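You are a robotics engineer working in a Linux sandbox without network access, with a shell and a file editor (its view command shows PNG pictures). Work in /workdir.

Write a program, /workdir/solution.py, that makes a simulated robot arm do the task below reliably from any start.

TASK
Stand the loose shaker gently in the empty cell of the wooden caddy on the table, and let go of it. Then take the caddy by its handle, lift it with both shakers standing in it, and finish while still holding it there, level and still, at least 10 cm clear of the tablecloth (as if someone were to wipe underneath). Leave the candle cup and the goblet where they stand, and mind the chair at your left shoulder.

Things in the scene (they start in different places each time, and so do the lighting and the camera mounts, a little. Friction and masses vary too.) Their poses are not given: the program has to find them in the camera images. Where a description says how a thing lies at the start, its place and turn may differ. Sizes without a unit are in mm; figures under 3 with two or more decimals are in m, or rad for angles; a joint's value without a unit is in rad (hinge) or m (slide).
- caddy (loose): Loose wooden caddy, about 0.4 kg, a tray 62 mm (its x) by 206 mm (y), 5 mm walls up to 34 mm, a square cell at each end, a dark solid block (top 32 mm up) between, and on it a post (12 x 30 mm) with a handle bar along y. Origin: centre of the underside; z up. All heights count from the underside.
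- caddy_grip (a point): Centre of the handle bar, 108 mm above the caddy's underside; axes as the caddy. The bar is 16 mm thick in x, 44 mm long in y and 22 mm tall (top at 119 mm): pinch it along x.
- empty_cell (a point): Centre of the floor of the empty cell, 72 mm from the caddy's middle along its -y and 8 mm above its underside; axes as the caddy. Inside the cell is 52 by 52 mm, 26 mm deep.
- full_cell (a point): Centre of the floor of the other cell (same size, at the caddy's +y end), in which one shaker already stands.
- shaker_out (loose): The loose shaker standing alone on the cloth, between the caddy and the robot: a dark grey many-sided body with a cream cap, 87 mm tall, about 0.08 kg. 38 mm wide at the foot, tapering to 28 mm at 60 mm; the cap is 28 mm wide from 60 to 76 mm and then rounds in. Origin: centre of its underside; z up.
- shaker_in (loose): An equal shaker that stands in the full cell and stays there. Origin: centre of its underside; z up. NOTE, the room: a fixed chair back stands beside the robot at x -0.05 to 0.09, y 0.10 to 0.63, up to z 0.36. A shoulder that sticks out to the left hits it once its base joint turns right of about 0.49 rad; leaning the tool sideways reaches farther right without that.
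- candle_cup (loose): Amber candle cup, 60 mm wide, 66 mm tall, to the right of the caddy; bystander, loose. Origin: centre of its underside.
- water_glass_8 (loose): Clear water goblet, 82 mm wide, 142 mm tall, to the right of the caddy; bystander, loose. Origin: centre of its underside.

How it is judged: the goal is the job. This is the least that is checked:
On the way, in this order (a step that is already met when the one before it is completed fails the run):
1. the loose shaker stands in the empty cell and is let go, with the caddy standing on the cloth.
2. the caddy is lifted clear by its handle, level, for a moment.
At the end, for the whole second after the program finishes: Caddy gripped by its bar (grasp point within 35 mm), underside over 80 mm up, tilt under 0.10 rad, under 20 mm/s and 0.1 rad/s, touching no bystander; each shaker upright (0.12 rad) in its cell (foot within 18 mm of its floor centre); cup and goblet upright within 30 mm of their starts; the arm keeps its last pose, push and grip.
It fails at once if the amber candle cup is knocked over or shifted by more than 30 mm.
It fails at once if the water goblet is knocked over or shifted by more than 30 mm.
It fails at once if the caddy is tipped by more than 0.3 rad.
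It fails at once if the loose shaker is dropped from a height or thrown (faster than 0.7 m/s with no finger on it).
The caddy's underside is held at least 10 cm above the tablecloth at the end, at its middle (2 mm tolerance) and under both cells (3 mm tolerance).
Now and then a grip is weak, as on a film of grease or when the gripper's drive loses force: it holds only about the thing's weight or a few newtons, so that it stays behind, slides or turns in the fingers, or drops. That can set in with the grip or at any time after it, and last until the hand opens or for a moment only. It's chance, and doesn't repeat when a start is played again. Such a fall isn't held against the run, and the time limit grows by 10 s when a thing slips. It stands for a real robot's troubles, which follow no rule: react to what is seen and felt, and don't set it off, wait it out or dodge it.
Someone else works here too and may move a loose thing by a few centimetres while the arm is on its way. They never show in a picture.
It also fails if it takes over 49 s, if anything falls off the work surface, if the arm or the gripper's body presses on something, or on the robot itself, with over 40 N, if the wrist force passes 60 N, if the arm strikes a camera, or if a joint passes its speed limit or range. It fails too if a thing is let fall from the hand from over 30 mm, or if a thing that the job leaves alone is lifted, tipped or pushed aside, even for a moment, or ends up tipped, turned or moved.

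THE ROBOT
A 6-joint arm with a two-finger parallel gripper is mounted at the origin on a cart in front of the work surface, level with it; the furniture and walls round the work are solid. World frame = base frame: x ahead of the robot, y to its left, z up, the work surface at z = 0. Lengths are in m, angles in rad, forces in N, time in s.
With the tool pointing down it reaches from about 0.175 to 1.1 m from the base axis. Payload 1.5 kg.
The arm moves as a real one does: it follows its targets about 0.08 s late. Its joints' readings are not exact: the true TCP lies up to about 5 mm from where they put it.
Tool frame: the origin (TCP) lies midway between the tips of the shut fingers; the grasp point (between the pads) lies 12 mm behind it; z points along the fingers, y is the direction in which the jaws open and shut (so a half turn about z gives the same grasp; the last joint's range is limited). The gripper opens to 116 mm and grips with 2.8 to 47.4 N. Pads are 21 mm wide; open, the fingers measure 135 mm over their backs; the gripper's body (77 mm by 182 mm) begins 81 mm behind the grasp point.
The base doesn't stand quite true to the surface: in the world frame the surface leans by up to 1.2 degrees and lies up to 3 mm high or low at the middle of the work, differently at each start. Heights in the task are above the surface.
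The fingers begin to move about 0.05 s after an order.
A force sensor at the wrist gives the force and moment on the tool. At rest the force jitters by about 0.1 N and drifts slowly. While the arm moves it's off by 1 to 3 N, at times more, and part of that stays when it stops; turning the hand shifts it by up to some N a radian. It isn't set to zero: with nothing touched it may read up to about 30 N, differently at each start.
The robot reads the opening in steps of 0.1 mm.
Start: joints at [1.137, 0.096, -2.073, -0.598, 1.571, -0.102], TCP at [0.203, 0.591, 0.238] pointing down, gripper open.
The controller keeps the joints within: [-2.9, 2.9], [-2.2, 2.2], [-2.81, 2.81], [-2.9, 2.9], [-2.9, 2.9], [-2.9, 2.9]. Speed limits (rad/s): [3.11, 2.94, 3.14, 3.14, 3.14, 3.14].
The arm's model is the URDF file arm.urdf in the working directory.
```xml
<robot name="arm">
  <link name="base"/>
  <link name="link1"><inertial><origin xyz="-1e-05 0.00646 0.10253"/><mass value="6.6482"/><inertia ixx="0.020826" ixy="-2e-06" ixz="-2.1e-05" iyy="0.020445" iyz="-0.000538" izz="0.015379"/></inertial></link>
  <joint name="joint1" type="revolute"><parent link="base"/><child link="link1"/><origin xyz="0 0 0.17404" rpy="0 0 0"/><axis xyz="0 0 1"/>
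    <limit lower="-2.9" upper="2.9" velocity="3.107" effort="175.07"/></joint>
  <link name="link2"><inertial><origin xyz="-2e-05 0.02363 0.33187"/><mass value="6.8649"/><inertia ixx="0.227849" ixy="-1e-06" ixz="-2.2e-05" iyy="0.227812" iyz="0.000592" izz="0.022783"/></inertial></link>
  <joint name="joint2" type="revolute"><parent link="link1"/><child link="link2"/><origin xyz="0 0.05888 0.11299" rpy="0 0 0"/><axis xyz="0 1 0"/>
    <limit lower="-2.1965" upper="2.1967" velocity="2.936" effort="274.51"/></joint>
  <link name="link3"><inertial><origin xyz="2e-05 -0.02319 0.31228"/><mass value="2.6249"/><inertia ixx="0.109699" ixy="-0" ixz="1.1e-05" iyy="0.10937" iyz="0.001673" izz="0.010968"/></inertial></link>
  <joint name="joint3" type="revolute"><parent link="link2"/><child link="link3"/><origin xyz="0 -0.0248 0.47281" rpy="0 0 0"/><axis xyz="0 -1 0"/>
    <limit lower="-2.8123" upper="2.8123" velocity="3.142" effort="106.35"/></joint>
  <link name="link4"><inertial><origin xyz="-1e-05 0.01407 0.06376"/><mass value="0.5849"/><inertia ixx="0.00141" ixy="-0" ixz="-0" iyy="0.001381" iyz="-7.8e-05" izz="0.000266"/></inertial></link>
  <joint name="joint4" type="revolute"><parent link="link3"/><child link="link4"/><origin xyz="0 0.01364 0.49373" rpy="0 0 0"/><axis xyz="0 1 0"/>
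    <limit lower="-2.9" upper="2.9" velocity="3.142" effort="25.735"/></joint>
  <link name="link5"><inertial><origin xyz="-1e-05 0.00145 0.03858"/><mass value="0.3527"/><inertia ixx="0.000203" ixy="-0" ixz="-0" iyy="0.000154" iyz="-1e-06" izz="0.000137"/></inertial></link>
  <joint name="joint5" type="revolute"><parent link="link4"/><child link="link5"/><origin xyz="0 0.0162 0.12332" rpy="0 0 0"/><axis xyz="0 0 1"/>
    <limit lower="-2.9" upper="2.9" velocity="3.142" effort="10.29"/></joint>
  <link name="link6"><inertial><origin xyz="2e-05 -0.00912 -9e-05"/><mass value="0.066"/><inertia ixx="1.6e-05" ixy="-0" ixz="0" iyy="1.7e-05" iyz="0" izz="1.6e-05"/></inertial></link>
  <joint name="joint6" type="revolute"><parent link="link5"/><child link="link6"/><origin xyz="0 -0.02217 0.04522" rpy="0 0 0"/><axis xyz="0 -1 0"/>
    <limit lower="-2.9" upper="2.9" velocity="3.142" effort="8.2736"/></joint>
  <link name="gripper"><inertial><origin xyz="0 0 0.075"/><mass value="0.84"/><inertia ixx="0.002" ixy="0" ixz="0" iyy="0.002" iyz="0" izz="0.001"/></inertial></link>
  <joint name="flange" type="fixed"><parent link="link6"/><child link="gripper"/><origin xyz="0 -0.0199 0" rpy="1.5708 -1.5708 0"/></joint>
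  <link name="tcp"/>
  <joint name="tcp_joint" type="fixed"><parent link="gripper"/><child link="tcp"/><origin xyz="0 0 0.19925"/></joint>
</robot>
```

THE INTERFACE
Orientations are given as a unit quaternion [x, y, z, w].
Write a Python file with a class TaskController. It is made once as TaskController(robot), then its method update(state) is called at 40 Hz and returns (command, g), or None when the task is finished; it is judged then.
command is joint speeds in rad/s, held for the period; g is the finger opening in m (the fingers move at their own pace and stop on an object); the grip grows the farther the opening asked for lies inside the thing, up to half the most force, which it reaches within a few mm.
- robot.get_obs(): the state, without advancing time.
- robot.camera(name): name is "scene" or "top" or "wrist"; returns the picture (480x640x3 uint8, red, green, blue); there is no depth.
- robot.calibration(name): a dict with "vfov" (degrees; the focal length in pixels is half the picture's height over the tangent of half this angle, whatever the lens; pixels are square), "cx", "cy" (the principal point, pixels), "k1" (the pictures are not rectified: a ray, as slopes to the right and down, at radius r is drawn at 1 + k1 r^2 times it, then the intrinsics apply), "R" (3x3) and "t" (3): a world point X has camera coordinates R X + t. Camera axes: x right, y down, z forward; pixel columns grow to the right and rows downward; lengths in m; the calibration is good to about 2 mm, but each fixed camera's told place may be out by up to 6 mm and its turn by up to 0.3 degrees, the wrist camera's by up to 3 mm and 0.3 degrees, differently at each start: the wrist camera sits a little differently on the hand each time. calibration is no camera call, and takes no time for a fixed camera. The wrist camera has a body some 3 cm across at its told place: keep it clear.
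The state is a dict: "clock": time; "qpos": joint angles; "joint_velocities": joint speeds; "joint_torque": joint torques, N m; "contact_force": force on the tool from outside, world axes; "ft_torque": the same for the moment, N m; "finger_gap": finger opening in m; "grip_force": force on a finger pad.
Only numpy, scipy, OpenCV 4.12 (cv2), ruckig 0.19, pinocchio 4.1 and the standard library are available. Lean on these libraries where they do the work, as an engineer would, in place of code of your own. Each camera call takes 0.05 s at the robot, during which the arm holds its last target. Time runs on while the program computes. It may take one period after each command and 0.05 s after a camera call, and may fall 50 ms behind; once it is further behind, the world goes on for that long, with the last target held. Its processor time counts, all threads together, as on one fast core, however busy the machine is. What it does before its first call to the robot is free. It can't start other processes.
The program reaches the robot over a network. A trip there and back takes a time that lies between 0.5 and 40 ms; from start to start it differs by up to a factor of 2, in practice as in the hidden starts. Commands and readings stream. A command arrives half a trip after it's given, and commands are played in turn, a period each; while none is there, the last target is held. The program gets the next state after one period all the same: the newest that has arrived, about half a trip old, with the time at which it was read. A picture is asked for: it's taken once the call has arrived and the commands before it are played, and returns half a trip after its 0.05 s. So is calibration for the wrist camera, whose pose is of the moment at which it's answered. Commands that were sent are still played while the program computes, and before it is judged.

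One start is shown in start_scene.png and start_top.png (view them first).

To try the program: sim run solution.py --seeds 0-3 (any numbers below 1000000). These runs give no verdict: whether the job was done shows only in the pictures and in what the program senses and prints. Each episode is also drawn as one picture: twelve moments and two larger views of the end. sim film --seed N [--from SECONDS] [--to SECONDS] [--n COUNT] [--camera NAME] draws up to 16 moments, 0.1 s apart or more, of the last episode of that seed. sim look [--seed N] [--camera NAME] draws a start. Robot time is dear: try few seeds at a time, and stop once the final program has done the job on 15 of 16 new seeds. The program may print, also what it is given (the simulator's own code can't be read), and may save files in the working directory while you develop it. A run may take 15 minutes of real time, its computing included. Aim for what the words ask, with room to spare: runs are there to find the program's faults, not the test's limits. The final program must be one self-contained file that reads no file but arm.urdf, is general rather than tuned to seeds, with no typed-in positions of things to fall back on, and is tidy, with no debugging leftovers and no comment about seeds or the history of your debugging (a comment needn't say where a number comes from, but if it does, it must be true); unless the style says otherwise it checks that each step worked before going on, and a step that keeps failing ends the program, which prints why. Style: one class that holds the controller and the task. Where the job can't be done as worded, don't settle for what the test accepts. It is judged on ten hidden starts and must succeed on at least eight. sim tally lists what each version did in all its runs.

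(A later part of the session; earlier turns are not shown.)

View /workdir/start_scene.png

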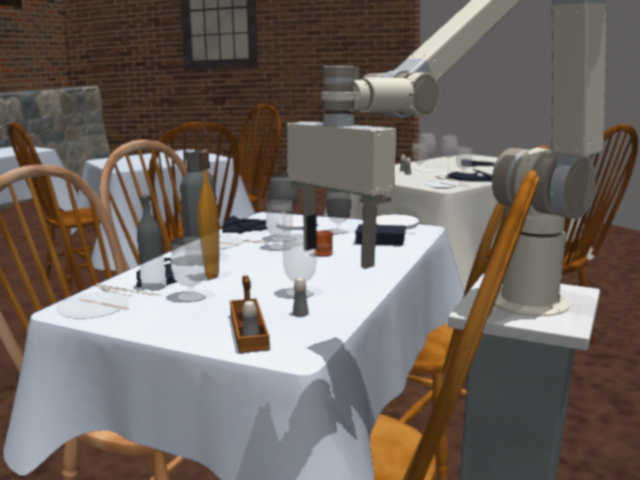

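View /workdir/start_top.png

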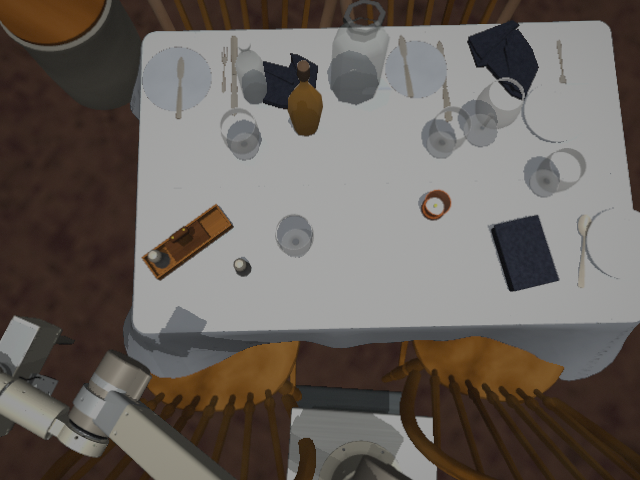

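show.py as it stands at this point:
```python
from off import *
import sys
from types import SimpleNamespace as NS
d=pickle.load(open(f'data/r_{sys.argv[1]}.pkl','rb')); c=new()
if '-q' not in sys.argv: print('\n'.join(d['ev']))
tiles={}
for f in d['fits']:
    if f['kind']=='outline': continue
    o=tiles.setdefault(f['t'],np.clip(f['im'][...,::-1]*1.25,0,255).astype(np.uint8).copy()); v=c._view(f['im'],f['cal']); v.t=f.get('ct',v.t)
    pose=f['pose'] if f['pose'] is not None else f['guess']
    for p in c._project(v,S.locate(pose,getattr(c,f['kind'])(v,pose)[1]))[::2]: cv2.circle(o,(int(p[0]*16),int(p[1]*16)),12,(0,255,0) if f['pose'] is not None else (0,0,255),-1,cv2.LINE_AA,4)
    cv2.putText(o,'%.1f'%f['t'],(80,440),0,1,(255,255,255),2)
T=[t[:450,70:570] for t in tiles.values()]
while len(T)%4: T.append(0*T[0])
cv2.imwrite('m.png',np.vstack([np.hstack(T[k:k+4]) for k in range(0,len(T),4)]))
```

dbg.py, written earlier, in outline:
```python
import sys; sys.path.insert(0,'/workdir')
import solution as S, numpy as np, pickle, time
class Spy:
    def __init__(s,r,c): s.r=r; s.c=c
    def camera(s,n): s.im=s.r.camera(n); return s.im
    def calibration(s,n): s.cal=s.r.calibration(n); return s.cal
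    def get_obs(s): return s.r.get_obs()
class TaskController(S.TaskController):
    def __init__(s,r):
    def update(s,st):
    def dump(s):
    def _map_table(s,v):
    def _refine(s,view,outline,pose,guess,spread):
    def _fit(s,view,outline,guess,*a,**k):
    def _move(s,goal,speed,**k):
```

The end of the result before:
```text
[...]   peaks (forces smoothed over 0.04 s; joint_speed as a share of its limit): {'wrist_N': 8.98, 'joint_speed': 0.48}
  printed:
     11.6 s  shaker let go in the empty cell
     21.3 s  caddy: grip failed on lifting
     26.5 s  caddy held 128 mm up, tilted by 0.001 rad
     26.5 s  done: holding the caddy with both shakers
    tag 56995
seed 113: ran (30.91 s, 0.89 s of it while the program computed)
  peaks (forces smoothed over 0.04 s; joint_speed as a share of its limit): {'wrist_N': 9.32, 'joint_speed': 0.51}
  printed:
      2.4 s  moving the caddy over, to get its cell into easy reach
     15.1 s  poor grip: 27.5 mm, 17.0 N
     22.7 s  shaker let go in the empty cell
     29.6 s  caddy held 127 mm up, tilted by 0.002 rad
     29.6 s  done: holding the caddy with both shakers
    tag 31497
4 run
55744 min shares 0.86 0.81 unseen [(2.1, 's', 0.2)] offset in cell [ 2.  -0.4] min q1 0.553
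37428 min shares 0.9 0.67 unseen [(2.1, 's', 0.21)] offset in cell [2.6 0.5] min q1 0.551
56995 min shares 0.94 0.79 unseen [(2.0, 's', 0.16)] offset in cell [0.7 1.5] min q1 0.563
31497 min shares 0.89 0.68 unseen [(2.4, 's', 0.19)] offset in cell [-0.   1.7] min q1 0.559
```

```bash
cd /workdir && grep drawn o.txt; python3 show.py 56995 | tail -32; cat trace.py; python3 trace.py 56995 15 22 0.2
```

```text
seed 110 drawn, picture: /workdir/pics/film_31_110.png
seed 111 drawn, picture: /workdir/pics/film_31_111.png
seed 112 drawn, picture: /workdir/pics/film_31_112.png
seed 113 drawn, picture: /workdir/pics/film_31_113.png
8.19 move 0.90s [ 0.479   0.297   0.1187 -1.2217  0.3142] True
9.24 move 1.10s [ 0.479   0.297   0.0817 -1.2217  0.3142] True
10.44 move 0.92s [ 0.479   0.297   0.0667 -1.2217  0.3142] False
11.64 SAY shaker let go in the empty cell
11.64 move 0.85s [ 0.4758  0.3057  0.1334 -1.2217  0.3142] True
12.49 move 0.75s [ 0.4581  0.3663  0.1539 -1.2857  0.    ] True
13.59 fit _caddy_outline [0.94] d=[ 0.3  0.4 -0.1 -4.6 -0.3 -0.2] tilt [-5. -8.]
13.59 fit _shaker_outline [0.97] d=[ 0.5  1.7  0.7  0.  -0.  -2. ] tilt [ -5. -10.]
13.59 move 0.85s [ 0.4584  0.3668  0.0942 -1.2903  0.    ] True
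14.80 fit _caddy_outline [1.0] d=[-0.3 -0.2  0.1  0.5 -0.4 -0.2] tilt [-5. -8.]
14.80 fit _shaker_outline [1.0] d=[ 0.3  1.7 -1.3  0.  -0.4 -1.6] tilt [ -6. -10.]
15.75 move 0.45s [ 0.4584  0.3668  0.1092 -1.2903  0.    ] True
16.55 fit _caddy_outline [1.0] d=[ 0.5  0.1  0.4  1.3 -4.5 -0.8] tilt [-10.  -9.]
16.55 move 1.30s [ 0.4584  0.3668  0.2192 -1.2903  0.    ] True
18.21 fit _caddy_outline [1.0] d=[ 0.7  0.5 -7.   3.5  4.9  2.2] tilt [-0. -6.]
18.21 move 0.92s [ 0.4584  0.3668  0.1292 -1.2903  0.    ] True
19.48 fit _caddy_outline [1.0] d=[ 0.5  0.2 -6.8  3.6  1.1  0.7] tilt [-4. -7.]
19.63 move 0.75s [ 0.4584  0.3668  0.1061 -1.2903  0.    ] True
20.48 move 0.77s [ 0.4584  0.3668  0.093  -1.2903  0.    ] False
21.33 SAY caddy: grip failed on lifting
21.98 fit _caddy_outline [1.0] d=[ 0.8 -0.4  0.1  2.8 -0.4 -0.2] tilt [-6. -8.]
21.98 fit _shaker_outline [1.0] d=[ 0.2  1.7 -1.2  0.  -0.9 -1. ] tilt [-7. -9.]
21.98 move 0.43s [ 0.4589  0.3663  0.0944 -1.2869  0.    ] True
22.77 fit _caddy_outline [1.0] d=[ 0.1  0.   0.1 -0.1 -0.4 -0.2] tilt [-6. -8.]
22.77 fit _shaker_outline [1.0] d=[ 0.3  1.7 -1.3  0.  -0.5 -1. ] tilt [-6. -9.]
23.72 move 0.45s [ 0.4589  0.3663  0.1094 -1.2869  0.    ] True
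24.52 fit _caddy_outline [1.0] d=[ 0.  -0.   0.5  1.7 -1.5 -0.4] tilt [-7. -9.]
24.52 move 1.30s [ 0.4589  0.3663  0.2194 -1.2869  0.    ] True
26.18 fit _caddy_outline [1.0] d=[0.1 0.  0.4 1.7 1.2 0.4] tilt [-5. -8.]
26.52 fit _caddy_outline [1.0] d=[ 0.1 -0.   0.4  1.8  0.6  0.2] tilt [-5. -8.]
26.52 SAY caddy held 128 mm up, tilted by 0.001 rad
26.52 SAY done: holding the caddy with both shakers
from kin import *
import sys
d=pickle.load(open(f'data/r_{sys.argv[1]}.pkl','rb')); a,b=map(float,sys.argv[2:4]); k=int(sys.argv[4]) if len(sys.argv)>4 else 1
L=[l for l in d['log'] if a<=l[0]['clock']<=b]
for st,h,g in L[::k]:
    T=fk(st['qpos']); p=T.translation-.012*T.rotation[:,2]
    print('%.2f'%st['clock'],'z %.1f'%(1000*h[2]),((p-h[:3])*1000).round(1),(st['contact_force']-L[0][0]['contact_force']).round(1),'g %.1f gap %.1f F %.1f'%(g*1000,st['finger_gap']*1000,st['grip_force']))
Traceback (most recent call last):
  File "/workdir/trace.py", line 3, in <module>
    d=pickle.load(open(f'data/r_{sys.argv[1]}.pkl','rb')); a,b=map(float,sys.argv[2:4]); k=int(sys.argv[4]) if len(sys.argv)>4 else 1
                                                                                           ~~~^^^^^^^^^^^^^
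ValueError: invalid literal for int() with base 10: '0.2'
```

```bash
cd /workdir && python3 trace.py 56995 15.4 22 3; python3 trace.py 31497 14 16.5 3
```

View /workdir/pics/film_31_112.png

```text
15.40 z 94.2 [0.7 0.1 0.4] [0. 0. 0.] g 14.7 gap 20.6 F 0.0
15.47 z 94.2 [0.6 0.1 0.4] [-1.8 -0.3  1.5] g 10.7 gap 16.7 F 0.9
15.55 z 94.2 [0.5 0.1 0.4] [-1.1 -0.   1.2] g 8.0 gap 15.8 F 23.7
15.62 z 94.2 [0.5 0.1 0.4] [-1.1 -0.1  1.1] g 8.0 gap 15.8 F 23.7
15.70 z 94.2 [0.5 0.1 0.4] [-1.2 -0.2  0.9] g 8.0 gap 15.8 F 23.7
15.78 z 94.3 [0.5 0.1 0.2] [-1.  -0.2  0.9] g 8.0 gap 15.8 F 23.7
15.85 z 96.0 [ 0.5  0.1 -1.4] [-1.  -0.3  1. ] g 8.0 gap 15.8 F 23.7
15.93 z 100.2 [ 0.5  0.1 -5.3] [-0.8  0.4 -5.9] g 8.0 gap 15.8 F 23.7
16.00 z 105.1 [ 0.1 -0.2 -8. ] [ 0.1  0.  -4.7] g 8.0 gap 15.8 F 23.7
16.07 z 108.4 [-0.8 -0.7 -7. ] [ 0.1 -0.3 -4.7] g 8.0 gap 15.8 F 23.7
16.15 z 109.2 [-0.8 -0.8 -2.5] [-0.2  0.5 -3.8] g 8.0 gap 15.8 F 23.7
16.23 z 109.2 [-0.7 -0.7  0.4] [-0.   0.4 -4.2] g 8.0 gap 15.8 F 23.7
16.30 z 109.2 [-0.9 -0.8  0.5] [-0.1 -0.2 -5.4] g 8.0 gap 15.8 F 23.7
16.38 z 109.2 [-1.  -0.9  0.4] [ 0.1  0.1 -5. ] g 8.0 gap 15.8 F 23.7
16.45 z 109.2 [-1.  -0.9  0.4] [-0.2  0.  -5.2] g 8.0 gap 15.8 F 23.7
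16.57 z 109.3 [-0.9 -0.8  0.3] [-0.2 -0.4 -4.9] g 8.0 gap 15.8 F 23.7
16.65 z 111.0 [-0.1 -0.3 -0.6] [ 0.1 -0.2 -2.1] g 8.0 gap 15.9 F 23.1
16.73 z 115.8 [-0.1 -0.3 -5.4] [ 0.7  0.6 -4.6] g 8.0 gap 15.9 F 23.7
16.80 z 123.3 [ -0.9  -0.8 -12. ] [-0.7 -0.2 -6.8] g 8.0 gap 15.9 F 23.7
16.88 z 131.5 [ -1.3  -1.1 -14.7] [ 0.  -0.8 -6.7] g 8.0 gap 15.9 F 23.7
16.95 z 139.8 [ -0.6  -0.6 -13.2] [-1.3  0.3 -5.2] g 8.0 gap 15.9 F 23.7
17.02 z 148.0 [  0.5   0.1 -10.7] [-1.4  1.3 -5.6] g 8.0 gap 15.9 F 23.7
17.10 z 156.3 [ 1.1  0.4 -9.2] [ 0.6  0.7 -4.5] g 8.0 gap 15.9 F 23.7
17.18 z 164.5 [ 1.   0.4 -9. ] [-0.7 -0.2 -5.4] g 8.0 gap 15.9 F 23.7
17.25 z 172.8 [ 0.7  0.2 -9.4] [ 0.5 -0.5 -5.4] g 8.0 gap 15.9 F 23.7
17.32 z 181.0 [ 0.5  0.1 -9.8] [-0.7 -0.1 -5.8] g 8.0 gap 15.9 F 23.7
17.40 z 189.3 [  0.4   0.  -10. ] [ 0.4 -0.6 -5.3] g 8.0 gap 15.9 F 23.7
17.48 z 197.5 [  0.5   0.1 -10. ] [-0.4  0.6 -4.9] g 8.0 gap 15.9 F 23.7
17.55 z 205.7 [ 0.5  0.1 -9.9] [-0.  -0.  -4.9] g 8.0 gap 15.9 F 23.7
17.62 z 213.1 [ 0.5  0.1 -9. ] [-0.4 -0.1 -5.1] g 8.0 gap 15.9 F 23.7
17.70 z 217.7 [ 0.7  0.2 -5.5] [-0.4  0.3 -4.7] g 8.0 gap 15.9 F 23.7
17.77 z 219.1 [ 1.1  0.5 -0.5] [-0.2  0.3 -4.5] g 8.0 gap 15.9 F 23.7
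17.85 z 219.2 [1.5 0.7 2.6] [ 0.6 -0.2 -4.2] g 8.0 gap 15.9 F 23.7
17.93 z 219.2 [1.2 0.5 2.5] [-0.3 -0.  -5.3] g 8.0 gap 15.9 F 23.7
18.00 z 219.2 [1.2 0.5 2.5] [ 0.3  0.1 -5.1] g 8.0 gap 15.9 F 23.7
18.07 z 219.2 [1.2 0.5 2.5] [ 0.  -0.1 -5.1] g 8.0 gap 15.9 F 23.7
18.15 z 219.2 [1.2 0.5 2.5] [-0.1 -0.  -5.3] g 8.0 gap 15.9 F 23.7
18.28 z 218.3 [1.2 0.5 3.4] [-0.   0.1 -5.4] g 8.0 gap 15.9 F 23.7
18.36 z 214.6 [1.2 0.5 7.1] [-0.1  0.  -4.5] g 8.0 gap 15.9 F 23.7
18.43 z 207.6 [ 1.3  0.6 12.4] [-0.8 -1.1 -5.2] g 8.0 gap 15.9 F 23.7
18.51 z 197.1 [ 3.1  1.7 19. ] [-0.8 -0.4 -4.8] g 8.0 gap 15.9 F 23.7
18.58 z 184.2 [ 3.6  2.  22.5] [ 0.3 -0.9 -5.4] g 8.0 gap 15.9 F 23.7
18.66 z 170.7 [ 2.7  1.5 22.3] [-0.7 -1.  -3.4] g 8.0 gap 15.9 F 23.7
18.73 z 157.3 [ 2.   1.  20.9] [ 0.1  0.8 -5. ] g 8.0 gap 15.9 F 23.7
18.81 z 145.5 [ 1.7  0.8 18.5] [ 0.8  0.2 -6.3] g 8.0 gap 15.9 F 23.7
18.88 z 136.8 [ 1.4  0.6 13.9] [-0.8  0.4 -6.4] g 8.0 gap 15.9 F 23.7
18.96 z 131.5 [1.  0.4 8.4] [-0.5  0.3 -6.2] g 8.0 gap 15.9 F 23.7
19.03 z 129.4 [0.8 0.2 3.2] [-0.3  0.1 -6.1] g 8.0 gap 15.9 F 23.7
19.11 z 129.2 [0.6 0.1 0.2] [-0.3  0.2 -5.5] g 8.0 gap 15.9 F 23.7
19.18 z 129.2 [0.8 0.3 0.1] [ 0.1 -0.3 -4.6] g 8.0 gap 15.9 F 23.7
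19.26 z 129.2 [1.  0.4 0.2] [-0.2 -0.  -4.8] g 8.0 gap 15.9 F 23.7
19.33 z 129.2 [0.9 0.5 0.3] [ 0.1 -0.2 -4.8] g 8.0 gap 15.9 F 23.7
19.41 z 129.2 [0.7 0.7 0.3] [-0.3  0.2 -4.9] g 8.0 gap 15.9 F 23.7
19.53 z 129.2 [ 0.3  0.6 -0. ] [ 0.3  0.  -5. ] g 8.0 gap 15.9 F 23.7
19.61 z 129.2 [-0.1  0.4 -0.4] [-0.3 -0.1 -5.2] g 8.0 gap 15.9 F 23.7
19.68 z 128.8 [-0.1  0.4 -0. ] [-0.1 -0.3 -5.1] g 8.0 gap 15.9 F 23.7
19.76 z 126.6 [0.1 0.6 2.4] [ 0.1  0.  -5.3] g 8.0 gap 15.9 F 23.7
19.83 z 123.6 [0.7 0.9 5.9] [ 0.1  0.  -5. ] g 8.0 gap 15.9 F 23.7
19.91 z 120.6 [1.4 1.3 8.3] [ 0.4  0.3 -4.2] g 8.0 gap 15.9 F 23.7
19.98 z 117.6 [1.  1.1 8. ] [-0.2  0.2 -4.6] g 8.0 gap 15.9 F 23.7
20.06 z 114.6 [0.2 0.6 6.6] [-0.3  0.7 -5.4] g 8.0 gap 15.9 F 23.7
20.13 z 111.6 [-0.4  0.3  5.4] [-0.4  0.5 -4.7] g 8.0 gap 15.9 F 23.7
20.21 z 108.7 [-0.5  0.1  4.8] [-0.1  0.3 -6.1] g 8.0 gap 15.9 F 23.7
20.28 z 106.5 [-0.4  0.1  3.8] [ 0.5 -0.1 -4.9] g 8.0 gap 15.9 F 23.7
20.36 z 106.1 [-0.4  0.1  1.4] [ 0.2  0.1 -5.1] g 8.0 gap 15.9 F 23.7
20.43 z 106.1 [-0.6 -0.  -0.2] [-0.2 -0.2 -5.2] g 8.0 gap 15.9 F 23.7
20.51 z 106.0 [-0.5  0.  -0.1] [ 0.  -0.2 -5.1] g 8.0 gap 15.9 F 23.7
20.58 z 105.4 [-0.5  0.1  0.6] [-0.2  0.  -5. ] g 8.0 gap 15.9 F 23.7
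20.66 z 104.8 [-0.3  0.2  1.3] [-0.4 -0.3 -5.4] g 8.0 gap 15.9 F 23.7
20.73 z 104.2 [-0.   0.4  2.1] [ 0.2 -0.2 -4.9] g 8.0 gap 15.9 F 23.7
20.81 z 103.6 [0.1 0.4 2.1] [-0.2 -0.1 -5.1] g 8.0 gap 15.9 F 23.7
20.88 z 103.0 [0.1 0.4 2. ] [ 0.1  0.  -5.4] g 8.0 gap 15.9 F 23.7
20.96 z 102.4 [0.1 0.4 1.9] [-0.2 -0.  -5.1] g 8.0 gap 15.9 F 23.7
21.03 z 101.8 [0.2 0.5 1.9] [-0.3  0.2 -5.2] g 8.0 gap 15.9 F 23.7
21.11 z 101.2 [0.4 0.3 1.9] [ 0.3  0.3 -4.9] g 8.0 gap 15.9 F 23.7
21.18 z 100.6 [ 0.2 -0.3  1.6] [ 0.3 -0.  -4.7] g 8.0 gap 15.9 F 23.7
21.26 z 100.5 [ 0.6 -0.3  1.5] [-1.2 -0.6  0.4] g 8.0 gap 15.9 F 23.7
21.33 z 100.5 [ 0.8 -0.3  1.4] [-2.6 -0.2  3.6] g 46.0 gap 15.9 F 23.7
21.41 z 100.5 [ 0.8 -0.3  1.3] [-0.6  0.3 -1.1] g 46.0 gap 16.8 F 0.4
21.48 z 100.5 [ 0.9 -0.4  1.3] [-0.1 -0.2 -0.8] g 46.0 gap 24.0 F 0.0
21.56 z 100.5 [ 1.  -0.5  1.4] [ 0.3 -0.1 -0. ] g 46.0 gap 33.2 F 0.0
21.63 z 100.5 [ 1.  -0.5  1.4] [ 0.1 -0.  -0.2] g 46.0 gap 42.3 F 0.0
21.71 z 100.5 [ 1.  -0.5  1.4] [ 0.   0.2 -0.3] g 46.0 gap 45.2 F 0.0
21.78 z 100.5 [ 1.  -0.5  1.4] [0.2 0.3 0. ] g 46.0 gap 45.9 F 0.0
21.86 z 100.5 [ 0.9 -0.6  1. ] [ 0.   0.1 -0.3] g 46.0 gap 46.0 F 0.0
21.93 z 100.5 [ 0.8 -0.6  0.9] [-0.2  0.2 -0.4] g 66.0 gap 46.0 F 0.0
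14.02 z 74.7 [-0.2  2.   0.7] [0. 0. 0.] g 66.0 gap 66.1 F 0.0
14.09 z 74.7 [0.2 1.6 0.7] [-0.2  0.6  0.3] g 66.0 gap 66.1 F 0.0
14.17 z 74.7 [0.5 1.3 0.7] [-0.1  0.2  0.3] g 66.0 gap 66.1 F 0.0
14.30 z 74.7 [0.8 0.9 0.7] [0.  0.4 0.6] g 36.0 gap 66.1 F 0.0
14.38 z 74.7 [0.7 0.7 0.6] [0.  0.3 0.6] g 36.0 gap 63.1 F 0.0
14.45 z 74.7 [0.4 0.3 0.3] [-0.3 -0.   0.7] g 36.0 gap 54.9 F 0.0
14.53 z 74.7 [0.3 0.2 0.2] [-0.2  0.3  0.3] g 36.0 gap 45.5 F 0.0
14.60 z 74.7 [0.2 0.2 0.2] [-0.1  0.3  0.4] g 32.0 gap 38.2 F 0.0
14.68 z 74.7 [0.3 0.2 0.2] [0.  0.3 0.2] g 28.0 gap 34.0 F 0.0
14.75 z 74.7 [0.2 0.2 0.2] [-0.   0.1  0.4] g 24.0 gap 30.0 F 0.0
14.82 z 74.7 [0.3 0.2 0.2] [0.3 0.3 0.5] g 20.0 gap 27.3 F 23.7
14.90 z 74.7 [0.3 0.2 0.2] [0.  0.4 0.6] g 20.0 gap 27.3 F 23.7
14.97 z 74.7 [0.3 0.2 0.2] [0.  0.3 0.6] g 20.0 gap 27.3 F 23.7
15.05 z 74.7 [0.3 0.2 0.2] [-0.   0.3  0.7] g 46.0 gap 27.5 F 17.0
15.12 z 74.7 [0.3 0.2 0.2] [0.  0.3 0.5] g 46.0 gap 28.4 F 0.1
15.20 z 74.7 [0.3 0.2 0.2] [-0.2  0.3  0.4] g 46.0 gap 35.5 F 0.0
15.28 z 74.6 [0.2 0.1 0.3] [-0.1  0.3  0.4] g 66.0 gap 43.3 F 0.0
15.35 z 73.9 [-0.1 -0.1  1. ] [-0.   0.4  0.3] g 66.0 gap 48.3 F 0.0
15.43 z 73.6 [-0.2 -0.2  1.4] [-0.1  0.1 -0. ] g 66.0 gap 57.0 F 0.0
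15.50 z 73.6 [0.2 0.1 1.7] [0.1 0.1 0.3] g 66.0 gap 64.0 F 0.0
15.57 z 73.6 [0.2 0.2 1.7] [-0.1  0.2  0.1] g 66.0 gap 65.6 F 0.0
15.65 z 73.6 [0.2 0.2 1.7] [-0.   0.5  0.3] g 66.0 gap 65.9 F 0.0
15.72 z 73.6 [0.2 0.1 1.5] [-0.4  0.3  0.3] g 66.0 gap 65.9 F 0.0
15.92 z 73.6 [-0.2 -0.2  0.4] [0.  0.3 0.3] g 36.0 gap 66.1 F 0.0
15.99 z 73.6 [-0.3 -0.3  0.2] [-0.1 -0.   0.3] g 36.0 gap 60.7 F 0.0
16.07 z 73.6 [-0.3 -0.3  0. ] [0.  0.1 0.6] g 36.0 gap 51.8 F 0.0
16.14 z 73.6 [-0.3 -0.3 -0. ] [-0.   0.4  0.3] g 34.7 gap 42.2 F 0.0
16.22 z 73.6 [-0.3 -0.3 -0. ] [-0.1  0.3  0.4] g 30.7 gap 36.7 F 0.0
16.29 z 73.6 [-0.3 -0.3 -0. ] [0.  0.1 0.2] g 26.7 gap 32.7 F 0.0
16.37 z 73.6 [-0.3 -0.3 -0. ] [0.1 0.3 0.4] g 22.7 gap 28.7 F 0.1
16.44 z 73.6 [-0.2 -0.2  0. ] [ 0.1  0.2 -0.4] g 20.0 gap 27.3 F 23.7
```

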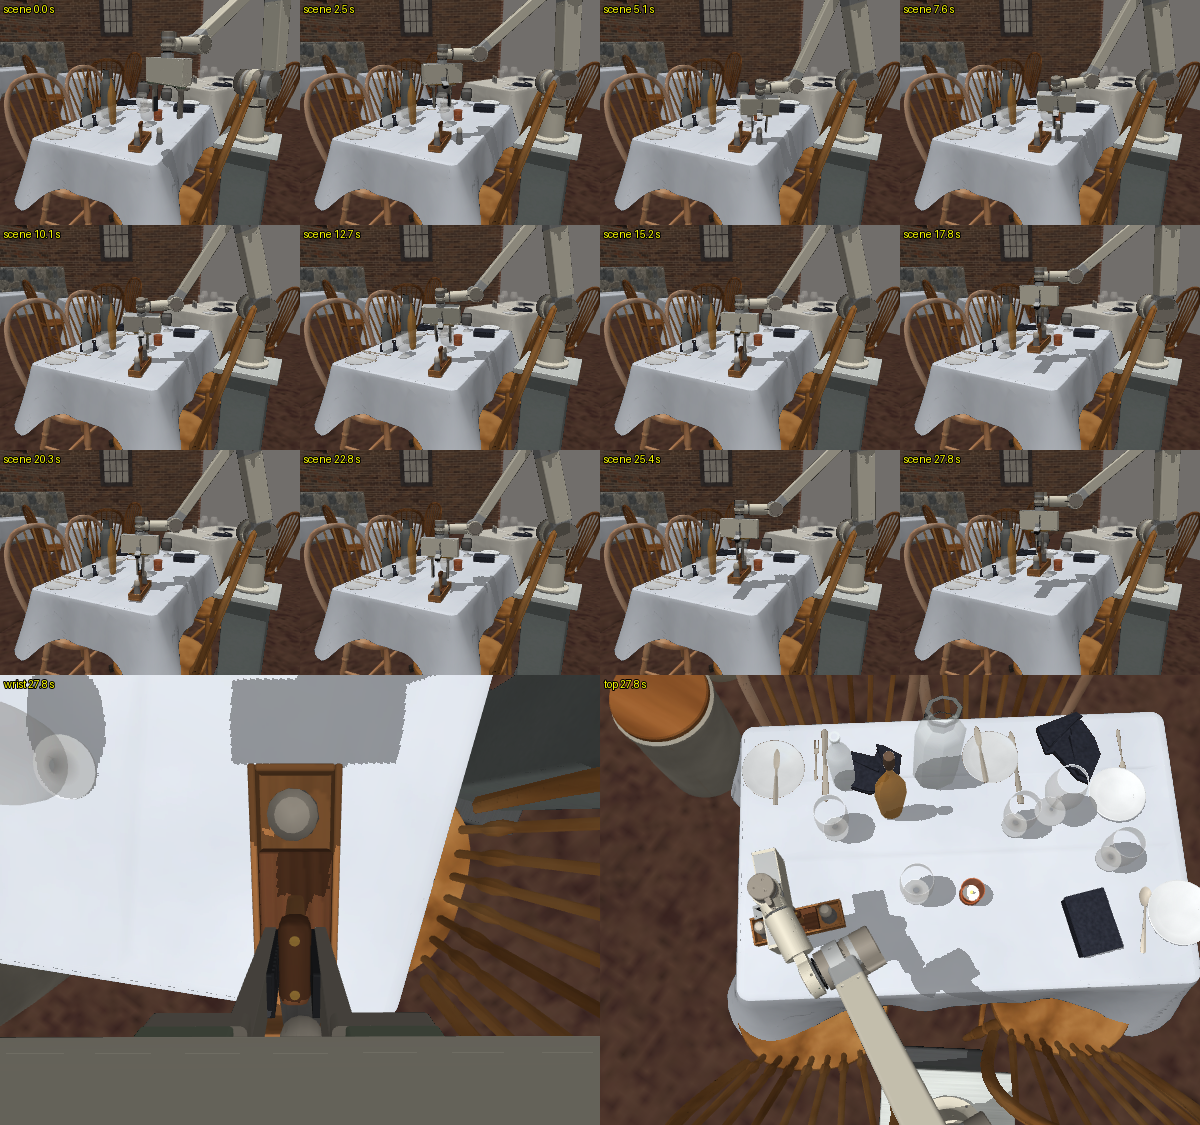

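```bash
cd /workdir && python3 trace.py 56995 16.55 16.8 1; cat > inj.py <<'EOF'
import sys; sys.path.insert(0,'/workdir')
import dbg as D, solution as S, numpy as np
MODE=open('/workdir/mode.txt').read().split()
class TaskController(D.TaskController):
    def __init__(s,r):
        super().__init__(r); s.done=set(); s.loose=0; s.phase=None; s.t0=None
    def once(s,m):
        if m in MODE and m not in s.done: s.done.add(m); s._say('INJECT '+m); return True
    def _plan_carry(s,*a):
        r=super()._plan_carry(*a)
        if s.t0 is None: s.t0=s.state['clock']
        return r
    def _foot_in_hand(s,v,foot):
        r=super()._foot_in_hand(v,foot)
        if s.t0 is None and s.once('slide'): return foot+[0,0,.008]
        if s.t0 is not None and s.once('rim'): return (foot if r is None else r)+[0,.013,0]
        return r
    def _plan_place(s,c,l):
        return super()._plan_place(c,l)
    def _find_caddy(s,v):
        if s.t0 is not None and s.opening<.025 and s.shaker is not None and s.once('blind'): return False
        return super()._find_caddy(v)
    def update(s,st):
        if s.t0 is not None and st['clock']>s.t0+.45 and s.once('drop'): s.loose=8
        if s.shaker is None and s.opening<.01 and s.hand[2]>.125 and s.once('caddy'): s.loose=10
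        out=super().update(st)
        if out is not None and s.loose>0:
            s.loose-=1; out=(out[0],s.opening+S.SQUEEZE+.001)
        return out
EOF
echo "slide rim caddy" > mode.txt; sim run inj.py --seeds 110 > o.txt; cat o.txt;  echo "drop" > mode.txt; sim run inj.py --seeds 112 > o2.txt; cat o2.txt; echo "blind" > mode.txt; sim run inj.py --seeds 100 > o3.txt; cat o3.txt
```

```text
16.57 z 109.3 [-0.9 -0.8  0.3] [0. 0. 0.] g 8.0 gap 15.8 F 23.7
16.60 z 109.6 [-0.7 -0.7  0.2] [0.4 0.3 0.2] g 8.0 gap 15.8 F 23.7
16.62 z 110.1 [-0.5 -0.6 -0.1] [ 0.2 -0.   0.1] g 8.0 gap 15.8 F 23.7
16.65 z 111.0 [-0.1 -0.3 -0.6] [0.4 0.1 2.9] g 8.0 gap 15.9 F 23.1
16.68 z 112.2 [ 0.2 -0.1 -1.6] [0.3 0.4 2.1] g 8.0 gap 15.9 F 22.7
16.70 z 113.8 [ 0.  -0.2 -3.4] [-0.1  0.1 -0.6] g 8.0 gap 15.9 F 23.7
16.73 z 115.8 [-0.1 -0.3 -5.4] [1.  0.9 0.3] g 8.0 gap 15.9 F 23.7
16.75 z 118.1 [-0.4 -0.5 -7.8] [-0.4 -0.1 -1.3] g 8.0 gap 15.9 F 23.7
16.77 z 120.6 [ -0.6  -0.6 -10. ] [ 0.5  0.3 -1.1] g 8.0 gap 15.9 F 23.7
16.80 z 123.3 [ -0.9  -0.8 -12. ] [-0.5  0.1 -1.9] g 8.0 gap 15.9 F 23.7
seed 110: ran (37.93 s, 1.34 s of it while the program computed)
  peaks (forces smoothed over 0.04 s; joint_speed as a share of its limit): {'wrist_N': 26.3, 'joint_speed': 0.42}
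  printed:
      6.4 s  INJECT slide
      8.3 s  shaker: sliding in the fingers
     12.5 s  INJECT rim
     15.1 s  the shaker met the cell's rim: looking again
     20.8 s  shaker let go in the empty cell
     25.8 s  INJECT caddy
     26.4 s  caddy: grip failed on lifting
     31.4 s  caddy: grip failed on lifting
     36.6 s  caddy held 127 mm up, tilted by 0.000 rad
     36.6 s  done: holding the caddy with both shakers
    tag 55744
seed 110 drawn, picture: /workdir/pics/film_32_110.png
1 run
seed 112: ran (18.88 s, 0.84 s of it while the program computed)
  peaks (forces smoothed over 0.04 s; joint_speed as a share of its limit): {'wrist_N': 40.63, 'joint_speed': 0.48}
  printed:
      7.2 s  INJECT drop
     10.7 s  shaker let go in the empty cell
     17.6 s  caddy held 128 mm up, tilted by 0.003 rad
     17.6 s  done: holding the caddy with both shakers
    tag 56995
seed 112 drawn, picture: /workdir/pics/film_33_112.png
1 run
seed 100: ran (28.03 s, 0.82 s of it while the program computed)
  peaks (forces smoothed over 0.04 s; joint_speed as a share of its limit): {'wrist_N': 8.46, 'joint_speed': 0.41}
  printed:
      7.5 s  INJECT blind
     11.6 s  shaker: caddy not in sight
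     19.9 s  shaker let go in the empty cell
     26.7 s  caddy held 128 mm up, tilted by 0.002 rad
     26.7 s  done: holding the caddy with both shakers
    tag 70574
seed 100 drawn, picture: /workdir/pics/film_34_100.png
1 run
```

```bash
cd /workdir && python3 show.py 55744 | sed -n '/INJECT rim/,$p'; python3 trace.py 55744 25.4 32 4; echo; python3 show.py 56995 | sed -n '/INJECT/,/let go/p';  python3 trace.py 56995 7 10.9 2
```

```bash
cd /workdir && sim film --seed 112 --from 7 --to 10.8 --n 16 --camera wrist
```

```text
12.51 SAY INJECT rim
12.51 move 0.71s [ 0.4904  0.3211  0.1235 -1.0472  0.4189] True
13.22 move 0.95s [ 0.5856  0.3246  0.1235 -1.0472  0.4189] True
14.32 move 0.75s [ 0.5856  0.3246  0.0865 -1.0472  0.4189] False
15.07 SAY the shaker met the cell's rim: looking again
15.07 move 0.55s [ 0.5856  0.3246  0.1235 -1.0472  0.4189] True
15.62 move 0.83s [ 0.648   0.3603  0.1221 -1.0472  0.4189] True
16.79 fit _caddy_outline [1.0] d=[-2.6 -1.6  0.5 -1.1  0.4 -1.1] tilt [  6. -16.]
16.79 fit _shaker_outline [0.94] d=[-0.1  0.1 -1.5  0.   3.  -6.2] tilt [  9. -20.]
16.79 move 0.28s [ 0.648   0.3603  0.1238 -1.0472  0.4189] True
17.07 move 0.93s [ 0.5717  0.3163  0.1238 -1.0472  0.4189] True
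18.14 move 1.10s [ 0.5717  0.3163  0.0868 -1.0472  0.4189] True
19.34 move 1.15s [ 0.5717  0.3163  0.0718 -1.0472  0.4189] False
20.77 SAY shaker let go in the empty cell
20.77 move 0.85s [ 0.5656  0.3268  0.1356 -1.0472  0.4189] True
21.62 move 0.72s [ 0.5293  0.3804  0.1595 -0.9892  0.1571] True
22.70 fit _caddy_outline [0.94] d=[ 1.3  2.1  1.4  2.6  2.  -0.3] tilt [  8. -17.]
22.70 fit _shaker_outline [0.96] d=[-0.5 -2.3  0.1  0.  -3.6 -2.8] tilt [  4. -19.]
22.70 move 0.81s [ 0.5331  0.3784  0.1011 -0.9866  0.1571] True
23.86 fit _caddy_outline [1.0] d=[-0.1 -0.6  0.9 -0.3  0.1 -0.7] tilt [  8. -17.]
23.86 fit _shaker_outline [0.96] d=[-0.6 -2.2  0.3  0.  -4.2 -1.9] tilt [  4. -19.]
24.79 move 0.45s [ 0.5331  0.3784  0.1161 -0.9866  0.1571] True
25.60 fit _caddy_outline [1.0] d=[-0.2  0.6  1.7  0.6  0.9  1.1] tilt [  9. -16.]
25.82 SAY INJECT caddy
25.60 move 0.47s [ 0.5331  0.3784  0.2261 -0.9866  0.1571] False
26.43 fit _caddy_outline [1.0] d=[ -3.2  -0.6 -45.9   1.2  13.6   7.5] tilt [ 21. -10.]
26.43 SAY caddy: grip failed on lifting
27.13 fit _caddy_outline [1.0] d=[-0.2  0.6  0.3  3.6 -0.2 -0.3] tilt [  8. -17.]
27.13 fit _shaker_outline [0.95] d=[-0.2 -1.8  0.1  0.  -4.8 -2.1] tilt [  3. -20.]
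27.13 move 0.54s [ 0.5301  0.3824  0.1611 -0.9832  0.1571] True
28.02 fit _caddy_outline [0.94] d=[ 0.1  0.4  0.5  0.7  0.5 -0.2] tilt [  8. -18.]
28.02 fit _shaker_outline [0.96] d=[-0.2 -1.9 -0.1  0.  -5.  -2.7] tilt [  3. -20.]
28.02 move 0.87s [ 0.5328  0.3788  0.1019 -0.9825  0.1571] True
29.25 fit _caddy_outline [1.0] d=[ 0.  -0.6  0.4 -0.4 -0.3 -0.4] tilt [  8. -18.]
29.25 fit _shaker_outline [0.96] d=[-0.2 -1.8  0.1  0.  -5.  -2.1] tilt [  3. -20.]
30.20 move 0.45s [ 0.5328  0.3788  0.1169 -0.9825  0.1571] True
31.01 fit _caddy_outline [1.0] d=[ -0.5   0.7 -14.4   0.4   2.9   2.1] tilt [ 11. -16.]
31.36 fit _caddy_outline [1.0] d=[ -1.1   0.2 -14.9   0.3   4.7   3.1] tilt [ 13. -15.]
31.36 SAY caddy: grip failed on lifting
32.02 fit _caddy_outline [1.0] d=[-1.2 -0.2  0.3  0.3 -0.4 -0.3] tilt [  8. -18.]
32.02 fit _shaker_outline [0.96] d=[-0.3 -1.8 -0.   0.  -4.8 -2.3] tilt [  3. -20.]
32.02 move 0.51s [ 0.5316  0.378   0.1021 -0.9827  0.1571] True
32.88 fit _caddy_outline [1.0] d=[-0.1 -0.1  0.2  0.1 -0.4 -0.3] tilt [  7. -18.]
32.88 fit _shaker_outline [0.95] d=[-0.3 -1.9  0.1  0.  -4.3 -2.1] tilt [  3. -20.]
33.81 move 0.45s [ 0.5316  0.378   0.1171 -0.9827  0.1571] True
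34.62 fit _caddy_outline [1.0] d=[ 0.1  0.2  0.7  0.7 -1.7 -1.2] tilt [  6. -20.]
34.62 move 1.30s [ 0.5316  0.378   0.2271 -0.9827  0.1571] True
36.27 fit _caddy_outline [1.0] d=[0.3 0.4 0.5 0.6 0.3 0.3] tilt [  8. -18.]
36.62 fit _caddy_outline [1.0] d=[ 0.3  0.4  0.5  0.7 -0.1 -0. ] tilt [  7. -18.]
36.62 SAY caddy held 127 mm up, tilted by 0.000 rad
36.62 SAY done: holding the caddy with both shakers
25.42 z 116.1 [-1.4 -0.9  0.3] [0. 0. 0.] g 8.0 gap 15.8 F 23.7
25.52 z 116.1 [-1.4 -0.9  0.3] [-0.1 -0.  -0.5] g 8.0 gap 15.8 F 23.7
25.68 z 117.0 [0.1 0.1 0.8] [ 0.  -0.2 -0.3] g 8.0 gap 15.8 F 23.7
25.77 z 122.7 [ 0.2  0.2 -4.7] [-0.   0.1 -0.1] g 8.0 gap 15.8 F 23.7
25.88 z 132.9 [ -1.1  -0.7 -13.6] [ 0.   0.  -1.6] g 8.0 gap 15.8 F 23.7
25.98 z 143.1 [ -0.   -0.  -12.4] [ 0.3 -0.7  6. ] g 8.0 gap 16.8 F 0.0
26.07 z 144.5 [2.  1.3 0.8] [0.4 0.6 8. ] g 8.0 gap 17.0 F 0.0
26.18 z 144.5 [3.3 2.2 6.2] [-0.1 -0.   7.3] g 8.0 gap 16.0 F 0.0
26.27 z 144.5 [2.9 1.9 5.8] [-0.5  0.1  6.9] g 8.0 gap 9.4 F 0.0
26.38 z 144.5 [2.9 1.9 5.8] [-0.2  0.1  6.4] g 46.0 gap 8.2 F 0.0
26.52 z 144.5 [2.8 1.8 4.7] [-0.1 -0.1  7.1] g 46.0 gap 10.9 F 0.0
26.62 z 144.5 [2.6 1.7 3.7] [-0.3 -0.3  6.4] g 46.0 gap 22.2 F 0.0
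26.73 z 144.5 [2.5 1.6 3.1] [0.1 0.2 7.1] g 46.0 gap 35.1 F 0.0
26.82 z 144.5 [1.7 1.2 2.2] [0.3 0.1 6.6] g 46.0 gap 44.4 F 0.0
26.93 z 144.5 [0.8 0.6 1.2] [ 0.3 -0.1  6.3] g 46.0 gap 45.8 F 0.0
27.02 z 144.5 [0.6 0.4 0.9] [ 0.3 -0.1  6.5] g 46.0 gap 46.0 F 0.0
27.32 z 145.1 [0.5 0.1 0.1] [0.1 0.2 6.5] g 66.0 gap 46.0 F 0.0
27.43 z 150.9 [ 1.3 -1.5 -6. ] [ 0.1 -0.   6.8] g 66.0 gap 54.1 F 0.0
27.52 z 158.6 [  0.4  -4.8 -13.4] [-0.2  0.7  5.4] g 66.0 gap 64.0 F 0.0
27.62 z 161.1 [-0.8 -5.7 -8.9] [-0.5 -0.5  5.6] g 66.0 gap 65.7 F 0.0
27.73 z 161.1 [-0.8 -3.8 -2.6] [-0.3 -0.9  7.2] g 66.0 gap 65.9 F 0.0
27.82 z 161.1 [-0.1 -2.1 -0.7] [0.  0.1 6.2] g 66.0 gap 65.9 F 0.0
27.93 z 161.1 [ 0.1 -1.1 -0. ] [0.3 0.1 6.4] g 66.0 gap 66.1 F 0.0
28.17 z 160.7 [0.2 0.1 1.1] [ 0.2 -0.2  6.5] g 66.0 gap 66.1 F 0.0
28.27 z 156.5 [0.1 0.4 5.4] [ 0.1 -0.2  6.4] g 66.0 gap 66.1 F 0.0
28.37 z 146.4 [ 0.   1.3 14.2] [-0.2 -0.6  7.4] g 66.0 gap 66.1 F 0.0
28.47 z 131.5 [ 2.5  4.3 22.3] [ 0.9 -0.   8.2] g 66.0 gap 66.1 F 0.0
28.57 z 116.6 [ 2.7  5.8 21.7] [0.  0.3 6.7] g 66.0 gap 66.1 F 0.0
28.67 z 106.4 [ 1.   5.6 14.3] [-1.   0.8  6.4] g 66.0 gap 66.1 F 0.0
28.77 z 102.2 [-0.2  4.7  5.9] [ 0.5 -0.2  6.1] g 66.0 gap 66.1 F 0.0
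28.87 z 101.9 [-0.5  2.9  0.7] [-0.4 -0.3  6.1] g 66.0 gap 66.1 F 0.0
28.97 z 101.9 [0.1 2.  0.5] [ 0.  -0.2  6.7] g 66.0 gap 66.1 F 0.0
29.07 z 101.9 [0.5 1.3 0.4] [-0.2  0.   6.9] g 66.0 gap 66.1 F 0.0
29.17 z 101.9 [0.5 0.8 0.2] [ 0.1 -0.1  6.9] g 66.0 gap 66.1 F 0.0
29.40 z 101.9 [ 0.4  0.3 -0.1] [-0.1  0.1  6.8] g 24.0 gap 65.1 F 0.0
29.50 z 101.9 [ 0.3  0.2 -0.2] [0.  0.1 6.7] g 24.0 gap 54.9 F 0.0
29.60 z 101.9 [ 0.3  0.2 -0.2] [-0.  -0.1  6.7] g 24.0 gap 42.2 F 0.0
29.70 z 101.9 [ 0.3  0.2 -0.2] [-0.1  0.   6.9] g 22.7 gap 29.2 F 0.0
29.80 z 101.9 [ 0.3  0.2 -0.2] [0.1 0.1 6.9] g 17.3 gap 23.2 F 0.0
29.90 z 101.9 [0.3 0.2 0. ] [-0.2  0.   6.9] g 12.0 gap 18.0 F 0.0
30.00 z 101.9 [0.2 0.1 0.2] [0.2 0.4 3.6] g 8.0 gap 15.8 F 23.7
30.10 z 101.9 [0.1 0.1 0.2] [0.4 0.6 3.3] g 8.0 gap 15.8 F 23.7
30.20 z 101.9 [0.1 0.1 0.2] [0.6 0.4 3.5] g 8.0 gap 15.8 F 23.7
30.30 z 103.6 [ 0.1  0.1 -1.4] [0.6 0.2 3.3] g 8.0 gap 15.8 F 23.7
30.40 z 109.5 [ 0.6  0.3 -5.5] [0.7 0.3 2.9] g 8.0 gap 15.8 F 23.7
30.50 z 115.3 [ 0.2  0.1 -6. ] [2.1 1.  3. ] g 8.0 gap 15.9 F 23.7
30.60 z 116.8 [-0.6 -0.4 -1.5] [1.  0.6 5. ] g 8.0 gap 15.9 F 23.7
30.70 z 116.9 [-0.8 -0.5  0.9] [ 0.4 -0.   4.3] g 8.0 gap 15.8 F 23.7
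30.80 z 116.9 [-0.8 -0.6  0.9] [-0.3  0.1  6.8] g 8.0 gap 15.8 F 23.7
30.90 z 116.9 [-0.8 -0.5  0.9] [0.1 0.1 4. ] g 8.0 gap 15.8 F 23.7
31.06 z 116.9 [-0.2 -0.2  1.5] [-0.  -0.5  3.8] g 8.0 gap 15.8 F 23.7
31.16 z 116.9 [0.1 0.  1.8] [-0.5 -0.9  3.5] g 8.0 gap 15.8 F 23.7
31.26 z 116.9 [0.2 0.1 1.9] [-0.6 -1.1  3.5] g 8.0 gap 15.8 F 23.7
31.41 z 116.9 [0.8 0.5 2. ] [-2.6 -1.5  9.4] g 46.0 gap 15.8 F 23.7
31.51 z 116.9 [0.8 0.5 1.4] [0.2 0.1 6.8] g 46.0 gap 24.0 F 0.0
31.61 z 116.9 [0.7 0.4 1.1] [-0.1 -0.1  6.4] g 46.0 gap 36.4 F 0.0
31.71 z 116.9 [0.7 0.4 1. ] [ 0.  -0.3  6.1] g 46.0 gap 44.7 F 0.0
31.81 z 116.9 [0.7 0.4 0.9] [ 0.  -0.2  6.6] g 46.0 gap 45.9 F 0.0
31.91 z 116.9 [0.7 0.4 0.9] [ 0.  -0.1  6.4] g 46.0 gap 46.0 F 0.0

7.16 SAY INJECT drop
6.71 move 0.55s [ 0.3944  0.2995  0.08   -1.2217  0.3142] True
7.62 fit _caddy_outline [1.0] d=[ 0.2 -0.8 -1.9  3.7  0.9 -0.9] tilt [-4. -8.]
7.62 fit _shaker_outline [0.53, 0.48, 0.48, 0.55] d=[ 0.9  0.3 -4.2  0.   1.6 13.1] tilt [-4.  5.]
7.62 move 0.74s [ 0.3944  0.2995  0.1211 -1.2217  0.3142] True
8.36 move 0.90s [ 0.4788  0.2966  0.1211 -1.2217  0.3142] True
9.41 move 1.05s [ 0.4788  0.2966  0.0841 -1.2217  0.3142] False
10.71 SAY shaker let go in the empty cell
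7.01 z 79.7 [-6.9  4.5 -0.6] [0. 0. 0.] g 20.0 gap 27.1 F 23.7
7.06 z 79.9 [-6.6  4.7 -0.5] [ 1.1 -0.8  0. ] g 20.0 gap 27.1 F 23.7
7.11 z 80.0 [-5.3  4.5 -0.3] [ 1.5 -0.8  0.2] g 20.0 gap 27.1 F 23.7
7.16 z 80.0 [-3.4  4.   0.2] [ 1.2 -0.3  0. ] g 20.0 gap 27.1 F 23.7
7.21 z 80.0 [-1.8  3.5  0.7] [0.1 0.2 0.4] g 20.0 gap 27.1 F 23.7
7.26 z 80.0 [-0.8  3.1  0.9] [ 1.  -0.1  0.2] g 20.0 gap 27.9 F 3.2
7.31 z 80.0 [-0.4  2.7  0.8] [ 0.2 -0.6  1.1] g 20.0 gap 28.7 F 0.0
7.36 z 80.0 [-0.3  2.4  0.8] [-0.  -0.8  1. ] g 20.0 gap 28.9 F 0.2
7.41 z 80.0 [-0.1  2.1  0.8] [ 0.2 -0.3  0.9] g 20.0 gap 29.0 F 0.0
7.46 z 80.0 [0.1 1.8 0.8] [ 0.1 -0.5  0.7] g 20.0 gap 28.0 F 0.1
7.51 z 80.0 [0.3 1.6 0.8] [ 0.1 -0.6  2. ] g 20.0 gap 23.9 F 6.7
7.56 z 80.0 [0.4 1.4 0.7] [ 0.6 -0.5 -0. ] g 20.0 gap 22.9 F 21.1
7.76 z 80.4 [0.8 0.8 0.4] [ 0.2 -0.5 -0.2] g 20.0 gap 22.9 F 21.1
7.81 z 81.8 [ 0.8  0.8 -1.1] [ 0.4 -0.5  0.4] g 20.0 gap 22.9 F 21.1
7.86 z 84.6 [ 0.7  0.6 -4. ] [ 0.8 -0.1  1.5] g 20.0 gap 22.9 F 21.6
7.91 z 88.9 [ 0.1  0.1 -7.9] [ 0.2 -0.9 -0.6] g 20.0 gap 22.9 F 21.1
7.96 z 94.5 [ -0.6  -0.5 -11.7] [ 0.  -0.8 -1.7] g 20.0 gap 22.9 F 21.1
8.01 z 100.8 [ -1.2  -0.9 -14.2] [ 0.2 -0.2 -1. ] g 20.0 gap 22.9 F 21.1
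8.06 z 107.0 [ -1.7  -1.3 -15.1] [-0.5 -0.4 -0.6] g 20.0 gap 22.9 F 21.1
8.11 z 112.6 [ -1.9  -1.5 -14.2] [ 0.4 -0.8 -0.7] g 20.0 gap 22.9 F 21.1
8.16 z 116.8 [ -1.6  -1.3 -11.5] [-0.5 -1.   0.2] g 20.0 gap 22.9 F 21.1
8.21 z 119.5 [-1.1 -0.9 -7.7] [ 0.2 -0.7  0.2] g 20.0 gap 22.9 F 21.1
8.26 z 120.8 [-0.4 -0.4 -3.6] [ 0.7 -0.9  0.5] g 20.0 gap 22.9 F 21.1
8.31 z 121.1 [ 0.2  0.1 -0.3] [ 0.9 -1.   0.7] g 20.0 gap 22.9 F 21.1
8.36 z 121.1 [0.6 0.4 1.5] [ 0.8 -0.5  0.5] g 20.0 gap 22.9 F 21.1
8.41 z 121.1 [0.2 0.5 1.7] [ 0.6 -0.6 -0.5] g 20.0 gap 22.9 F 21.1
8.46 z 121.1 [-1.2  0.4  1.6] [ 0.4 -0.6 -0.1] g 20.0 gap 22.9 F 21.1
8.51 z 121.1 [-3.9  0.5  1.7] [-0.  -0.8 -0.7] g 20.0 gap 22.9 F 21.1
8.56 z 121.1 [-7.2  0.5  1.9] [-0.6 -1.  -0. ] g 20.0 gap 22.9 F 21.1
8.61 z 121.1 [-10.6   0.6   1.9] [-0.2 -1.4  0. ] g 20.0 gap 22.9 F 21.1
8.66 z 121.1 [-13.9   0.7   1.6] [-0.  -1.   0.1] g 20.0 gap 22.9 F 21.1
8.71 z 121.1 [-16.8   0.8   1.2] [-0.1  0.2 -0. ] g 20.0 gap 22.9 F 21.1
8.76 z 121.1 [-18.6   0.6   0.6] [-1.3 -1.1 -0.3] g 20.0 gap 22.9 F 21.1
8.81 z 121.1 [-18.9   0.5   0.3] [ 0.7 -0.5  0.5] g 20.0 gap 22.9 F 21.1
8.86 z 121.1 [-18.    0.6   0.3] [ 0.3 -0.7  0.4] g 20.0 gap 22.9 F 21.1
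8.91 z 121.1 [-16.3   0.6   0.3] [ 0.8 -0.4  0. ] g 20.0 gap 22.9 F 21.1
8.96 z 121.1 [-13.7   0.5   0.2] [ 0.7 -0.7 -0.3] g 20.0 gap 22.9 F 21.1
9.01 z 121.1 [-10.5   0.4   0.2] [-0.  -0.7  0.3] g 20.0 gap 22.9 F 21.1
9.06 z 121.1 [-7.2  0.3  0.2] [ 0.4 -0.6 -0.9] g 20.0 gap 22.9 F 21.1
9.11 z 121.1 [-4.   0.2  0.2] [ 0.5 -0.9 -0.8] g 20.0 gap 22.9 F 21.1
9.16 z 121.1 [-1.3  0.1  0.3] [ 0.8 -0.9 -0.5] g 20.0 gap 22.9 F 21.1
9.21 z 121.1 [0.6 0.1 0.3] [ 0.7 -0.3 -0.3] g 20.0 gap 22.9 F 21.1
9.26 z 121.1 [1.2 0.1 0.4] [ 0.6 -0.2 -0.5] g 20.0 gap 22.9 F 21.1
9.31 z 121.1 [1.2 0.1 0.4] [ 0.1 -0.6 -0.1] g 20.0 gap 22.9 F 21.1
9.36 z 121.1 [1.2 0.1 0.4] [ 0.1 -0.4  0. ] g 20.0 gap 22.9 F 21.1
9.41 z 121.1 [1.2 0.1 0.4] [ 0.2 -0.3 -0.1] g 20.0 gap 22.9 F 21.1
9.46 z 120.8 [1.2 0.1 0.8] [ 0.2 -0.5 -0.1] g 20.0 gap 22.9 F 21.1
9.51 z 119.5 [1.2 0.1 2. ] [-0.1 -0.7 -0.1] g 20.0 gap 22.9 F 21.1
9.56 z 117.6 [1.6 0.3 4.2] [-0.2 -0.5 -0.3] g 20.0 gap 22.9 F 21.1
9.61 z 115.6 [2.2 0.7 6.5] [ 0.6 -0.8  0.2] g 20.0 gap 22.9 F 21.1
9.66 z 113.6 [2.9 1.1 7.9] [ 0.4 -0.7  0.7] g 20.0 gap 22.9 F 21.1
9.71 z 111.6 [3.2 1.3 8.4] [ 0.3 -0.8 -0.1] g 20.0 gap 22.9 F 21.1
9.76 z 109.6 [3.4 1.4 8.3] [ 1.2 -0.5  0.5] g 20.0 gap 22.9 F 21.1
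9.81 z 107.6 [2.9 1.  7.7] [ 0.7 -0.4 -0.2] g 20.0 gap 22.9 F 21.1
9.86 z 105.6 [1.9 0.5 6.8] [ 1.  -0.8 -0.3] g 20.0 gap 22.9 F 21.1
9.91 z 103.6 [ 0.9 -0.2  5.9] [ 0.4 -0.8 -0.4] g 20.0 gap 22.9 F 21.1
9.96 z 101.6 [ 0.1 -0.7  5.3] [ 0.4 -0.8 -0.6] g 20.0 gap 22.9 F 21.1
10.01 z 99.6 [-0.3 -1.   4.9] [ 1.  -0.2  0.2] g 20.0 gap 22.9 F 21.1
10.06 z 97.6 [-0.5 -1.1  4.8] [ 0.5 -0.3  0.2] g 20.0 gap 22.9 F 21.1
10.11 z 95.6 [-0.5 -1.1  4.7] [ 0.2 -0.3  0.3] g 20.0 gap 22.9 F 21.1
10.16 z 93.6 [-0.5 -0.9  4.7] [ 1.  -0.1 -0.1] g 20.0 gap 22.9 F 21.1
10.21 z 91.6 [-0.5 -0.6  4.7] [ 0.9 -0.5  0.1] g 20.0 gap 22.9 F 21.1
10.26 z 89.6 [-0.6 -0.3  4.7] [-0.1 -0.7  0.4] g 20.0 gap 22.9 F 21.1
10.31 z 87.6 [-0.8 -0.1  4.7] [ 0.2 -0.4  0.8] g 20.0 gap 22.9 F 21.1
10.36 z 85.7 [-0.6 -0.   4.8] [-5.2 -3.5 18. ] g 20.0 gap 22.9 F 25.2
10.41 z 84.9 [1.2 0.6 5.4] [-6.9 -3.  30.6] g 20.0 gap 22.9 F 27.8
10.46 z 84.9 [2.5 1.1 5.3] [-9.1 -3.8 41.2] g 46.0 gap 23.0 F 28.5
10.51 z 84.9 [2.9 1.4 5.2] [-9.7 -4.1 41.8] g 46.0 gap 23.0 F 29.2
10.56 z 84.9 [2.  1.5 4.2] [0.2 0.8 0. ] g 46.0 gap 25.8 F 0.1
10.61 z 84.9 [1.4 1.4 3.2] [ 0.6 -0.5 -0.4] g 46.0 gap 31.1 F 0.0
10.66 z 84.9 [1.  1.1 2.5] [ 0.5 -0.7  0.5] g 46.0 gap 37.2 F 0.0
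10.71 z 84.9 [0.3 0.9 1.7] [ 0.6 -0.7  0.5] g 46.0 gap 42.6 F 0.0
10.76 z 85.3 [-0.1  0.6  0.8] [ 0.  -0.6  0.8] g 46.0 gap 44.8 F 0.0
10.81 z 86.7 [-0.4  0.3 -0.8] [-0.3 -0.6  0.7] g 46.0 gap 45.6 F 0.0
10.86 z 89.5 [-0.7 -0.3 -3.9] [ 0.  -0.4  0.8] g 46.0 gap 45.9 F 0.0
```

```text
picture: /workdir/pics/part_2_112.png
```

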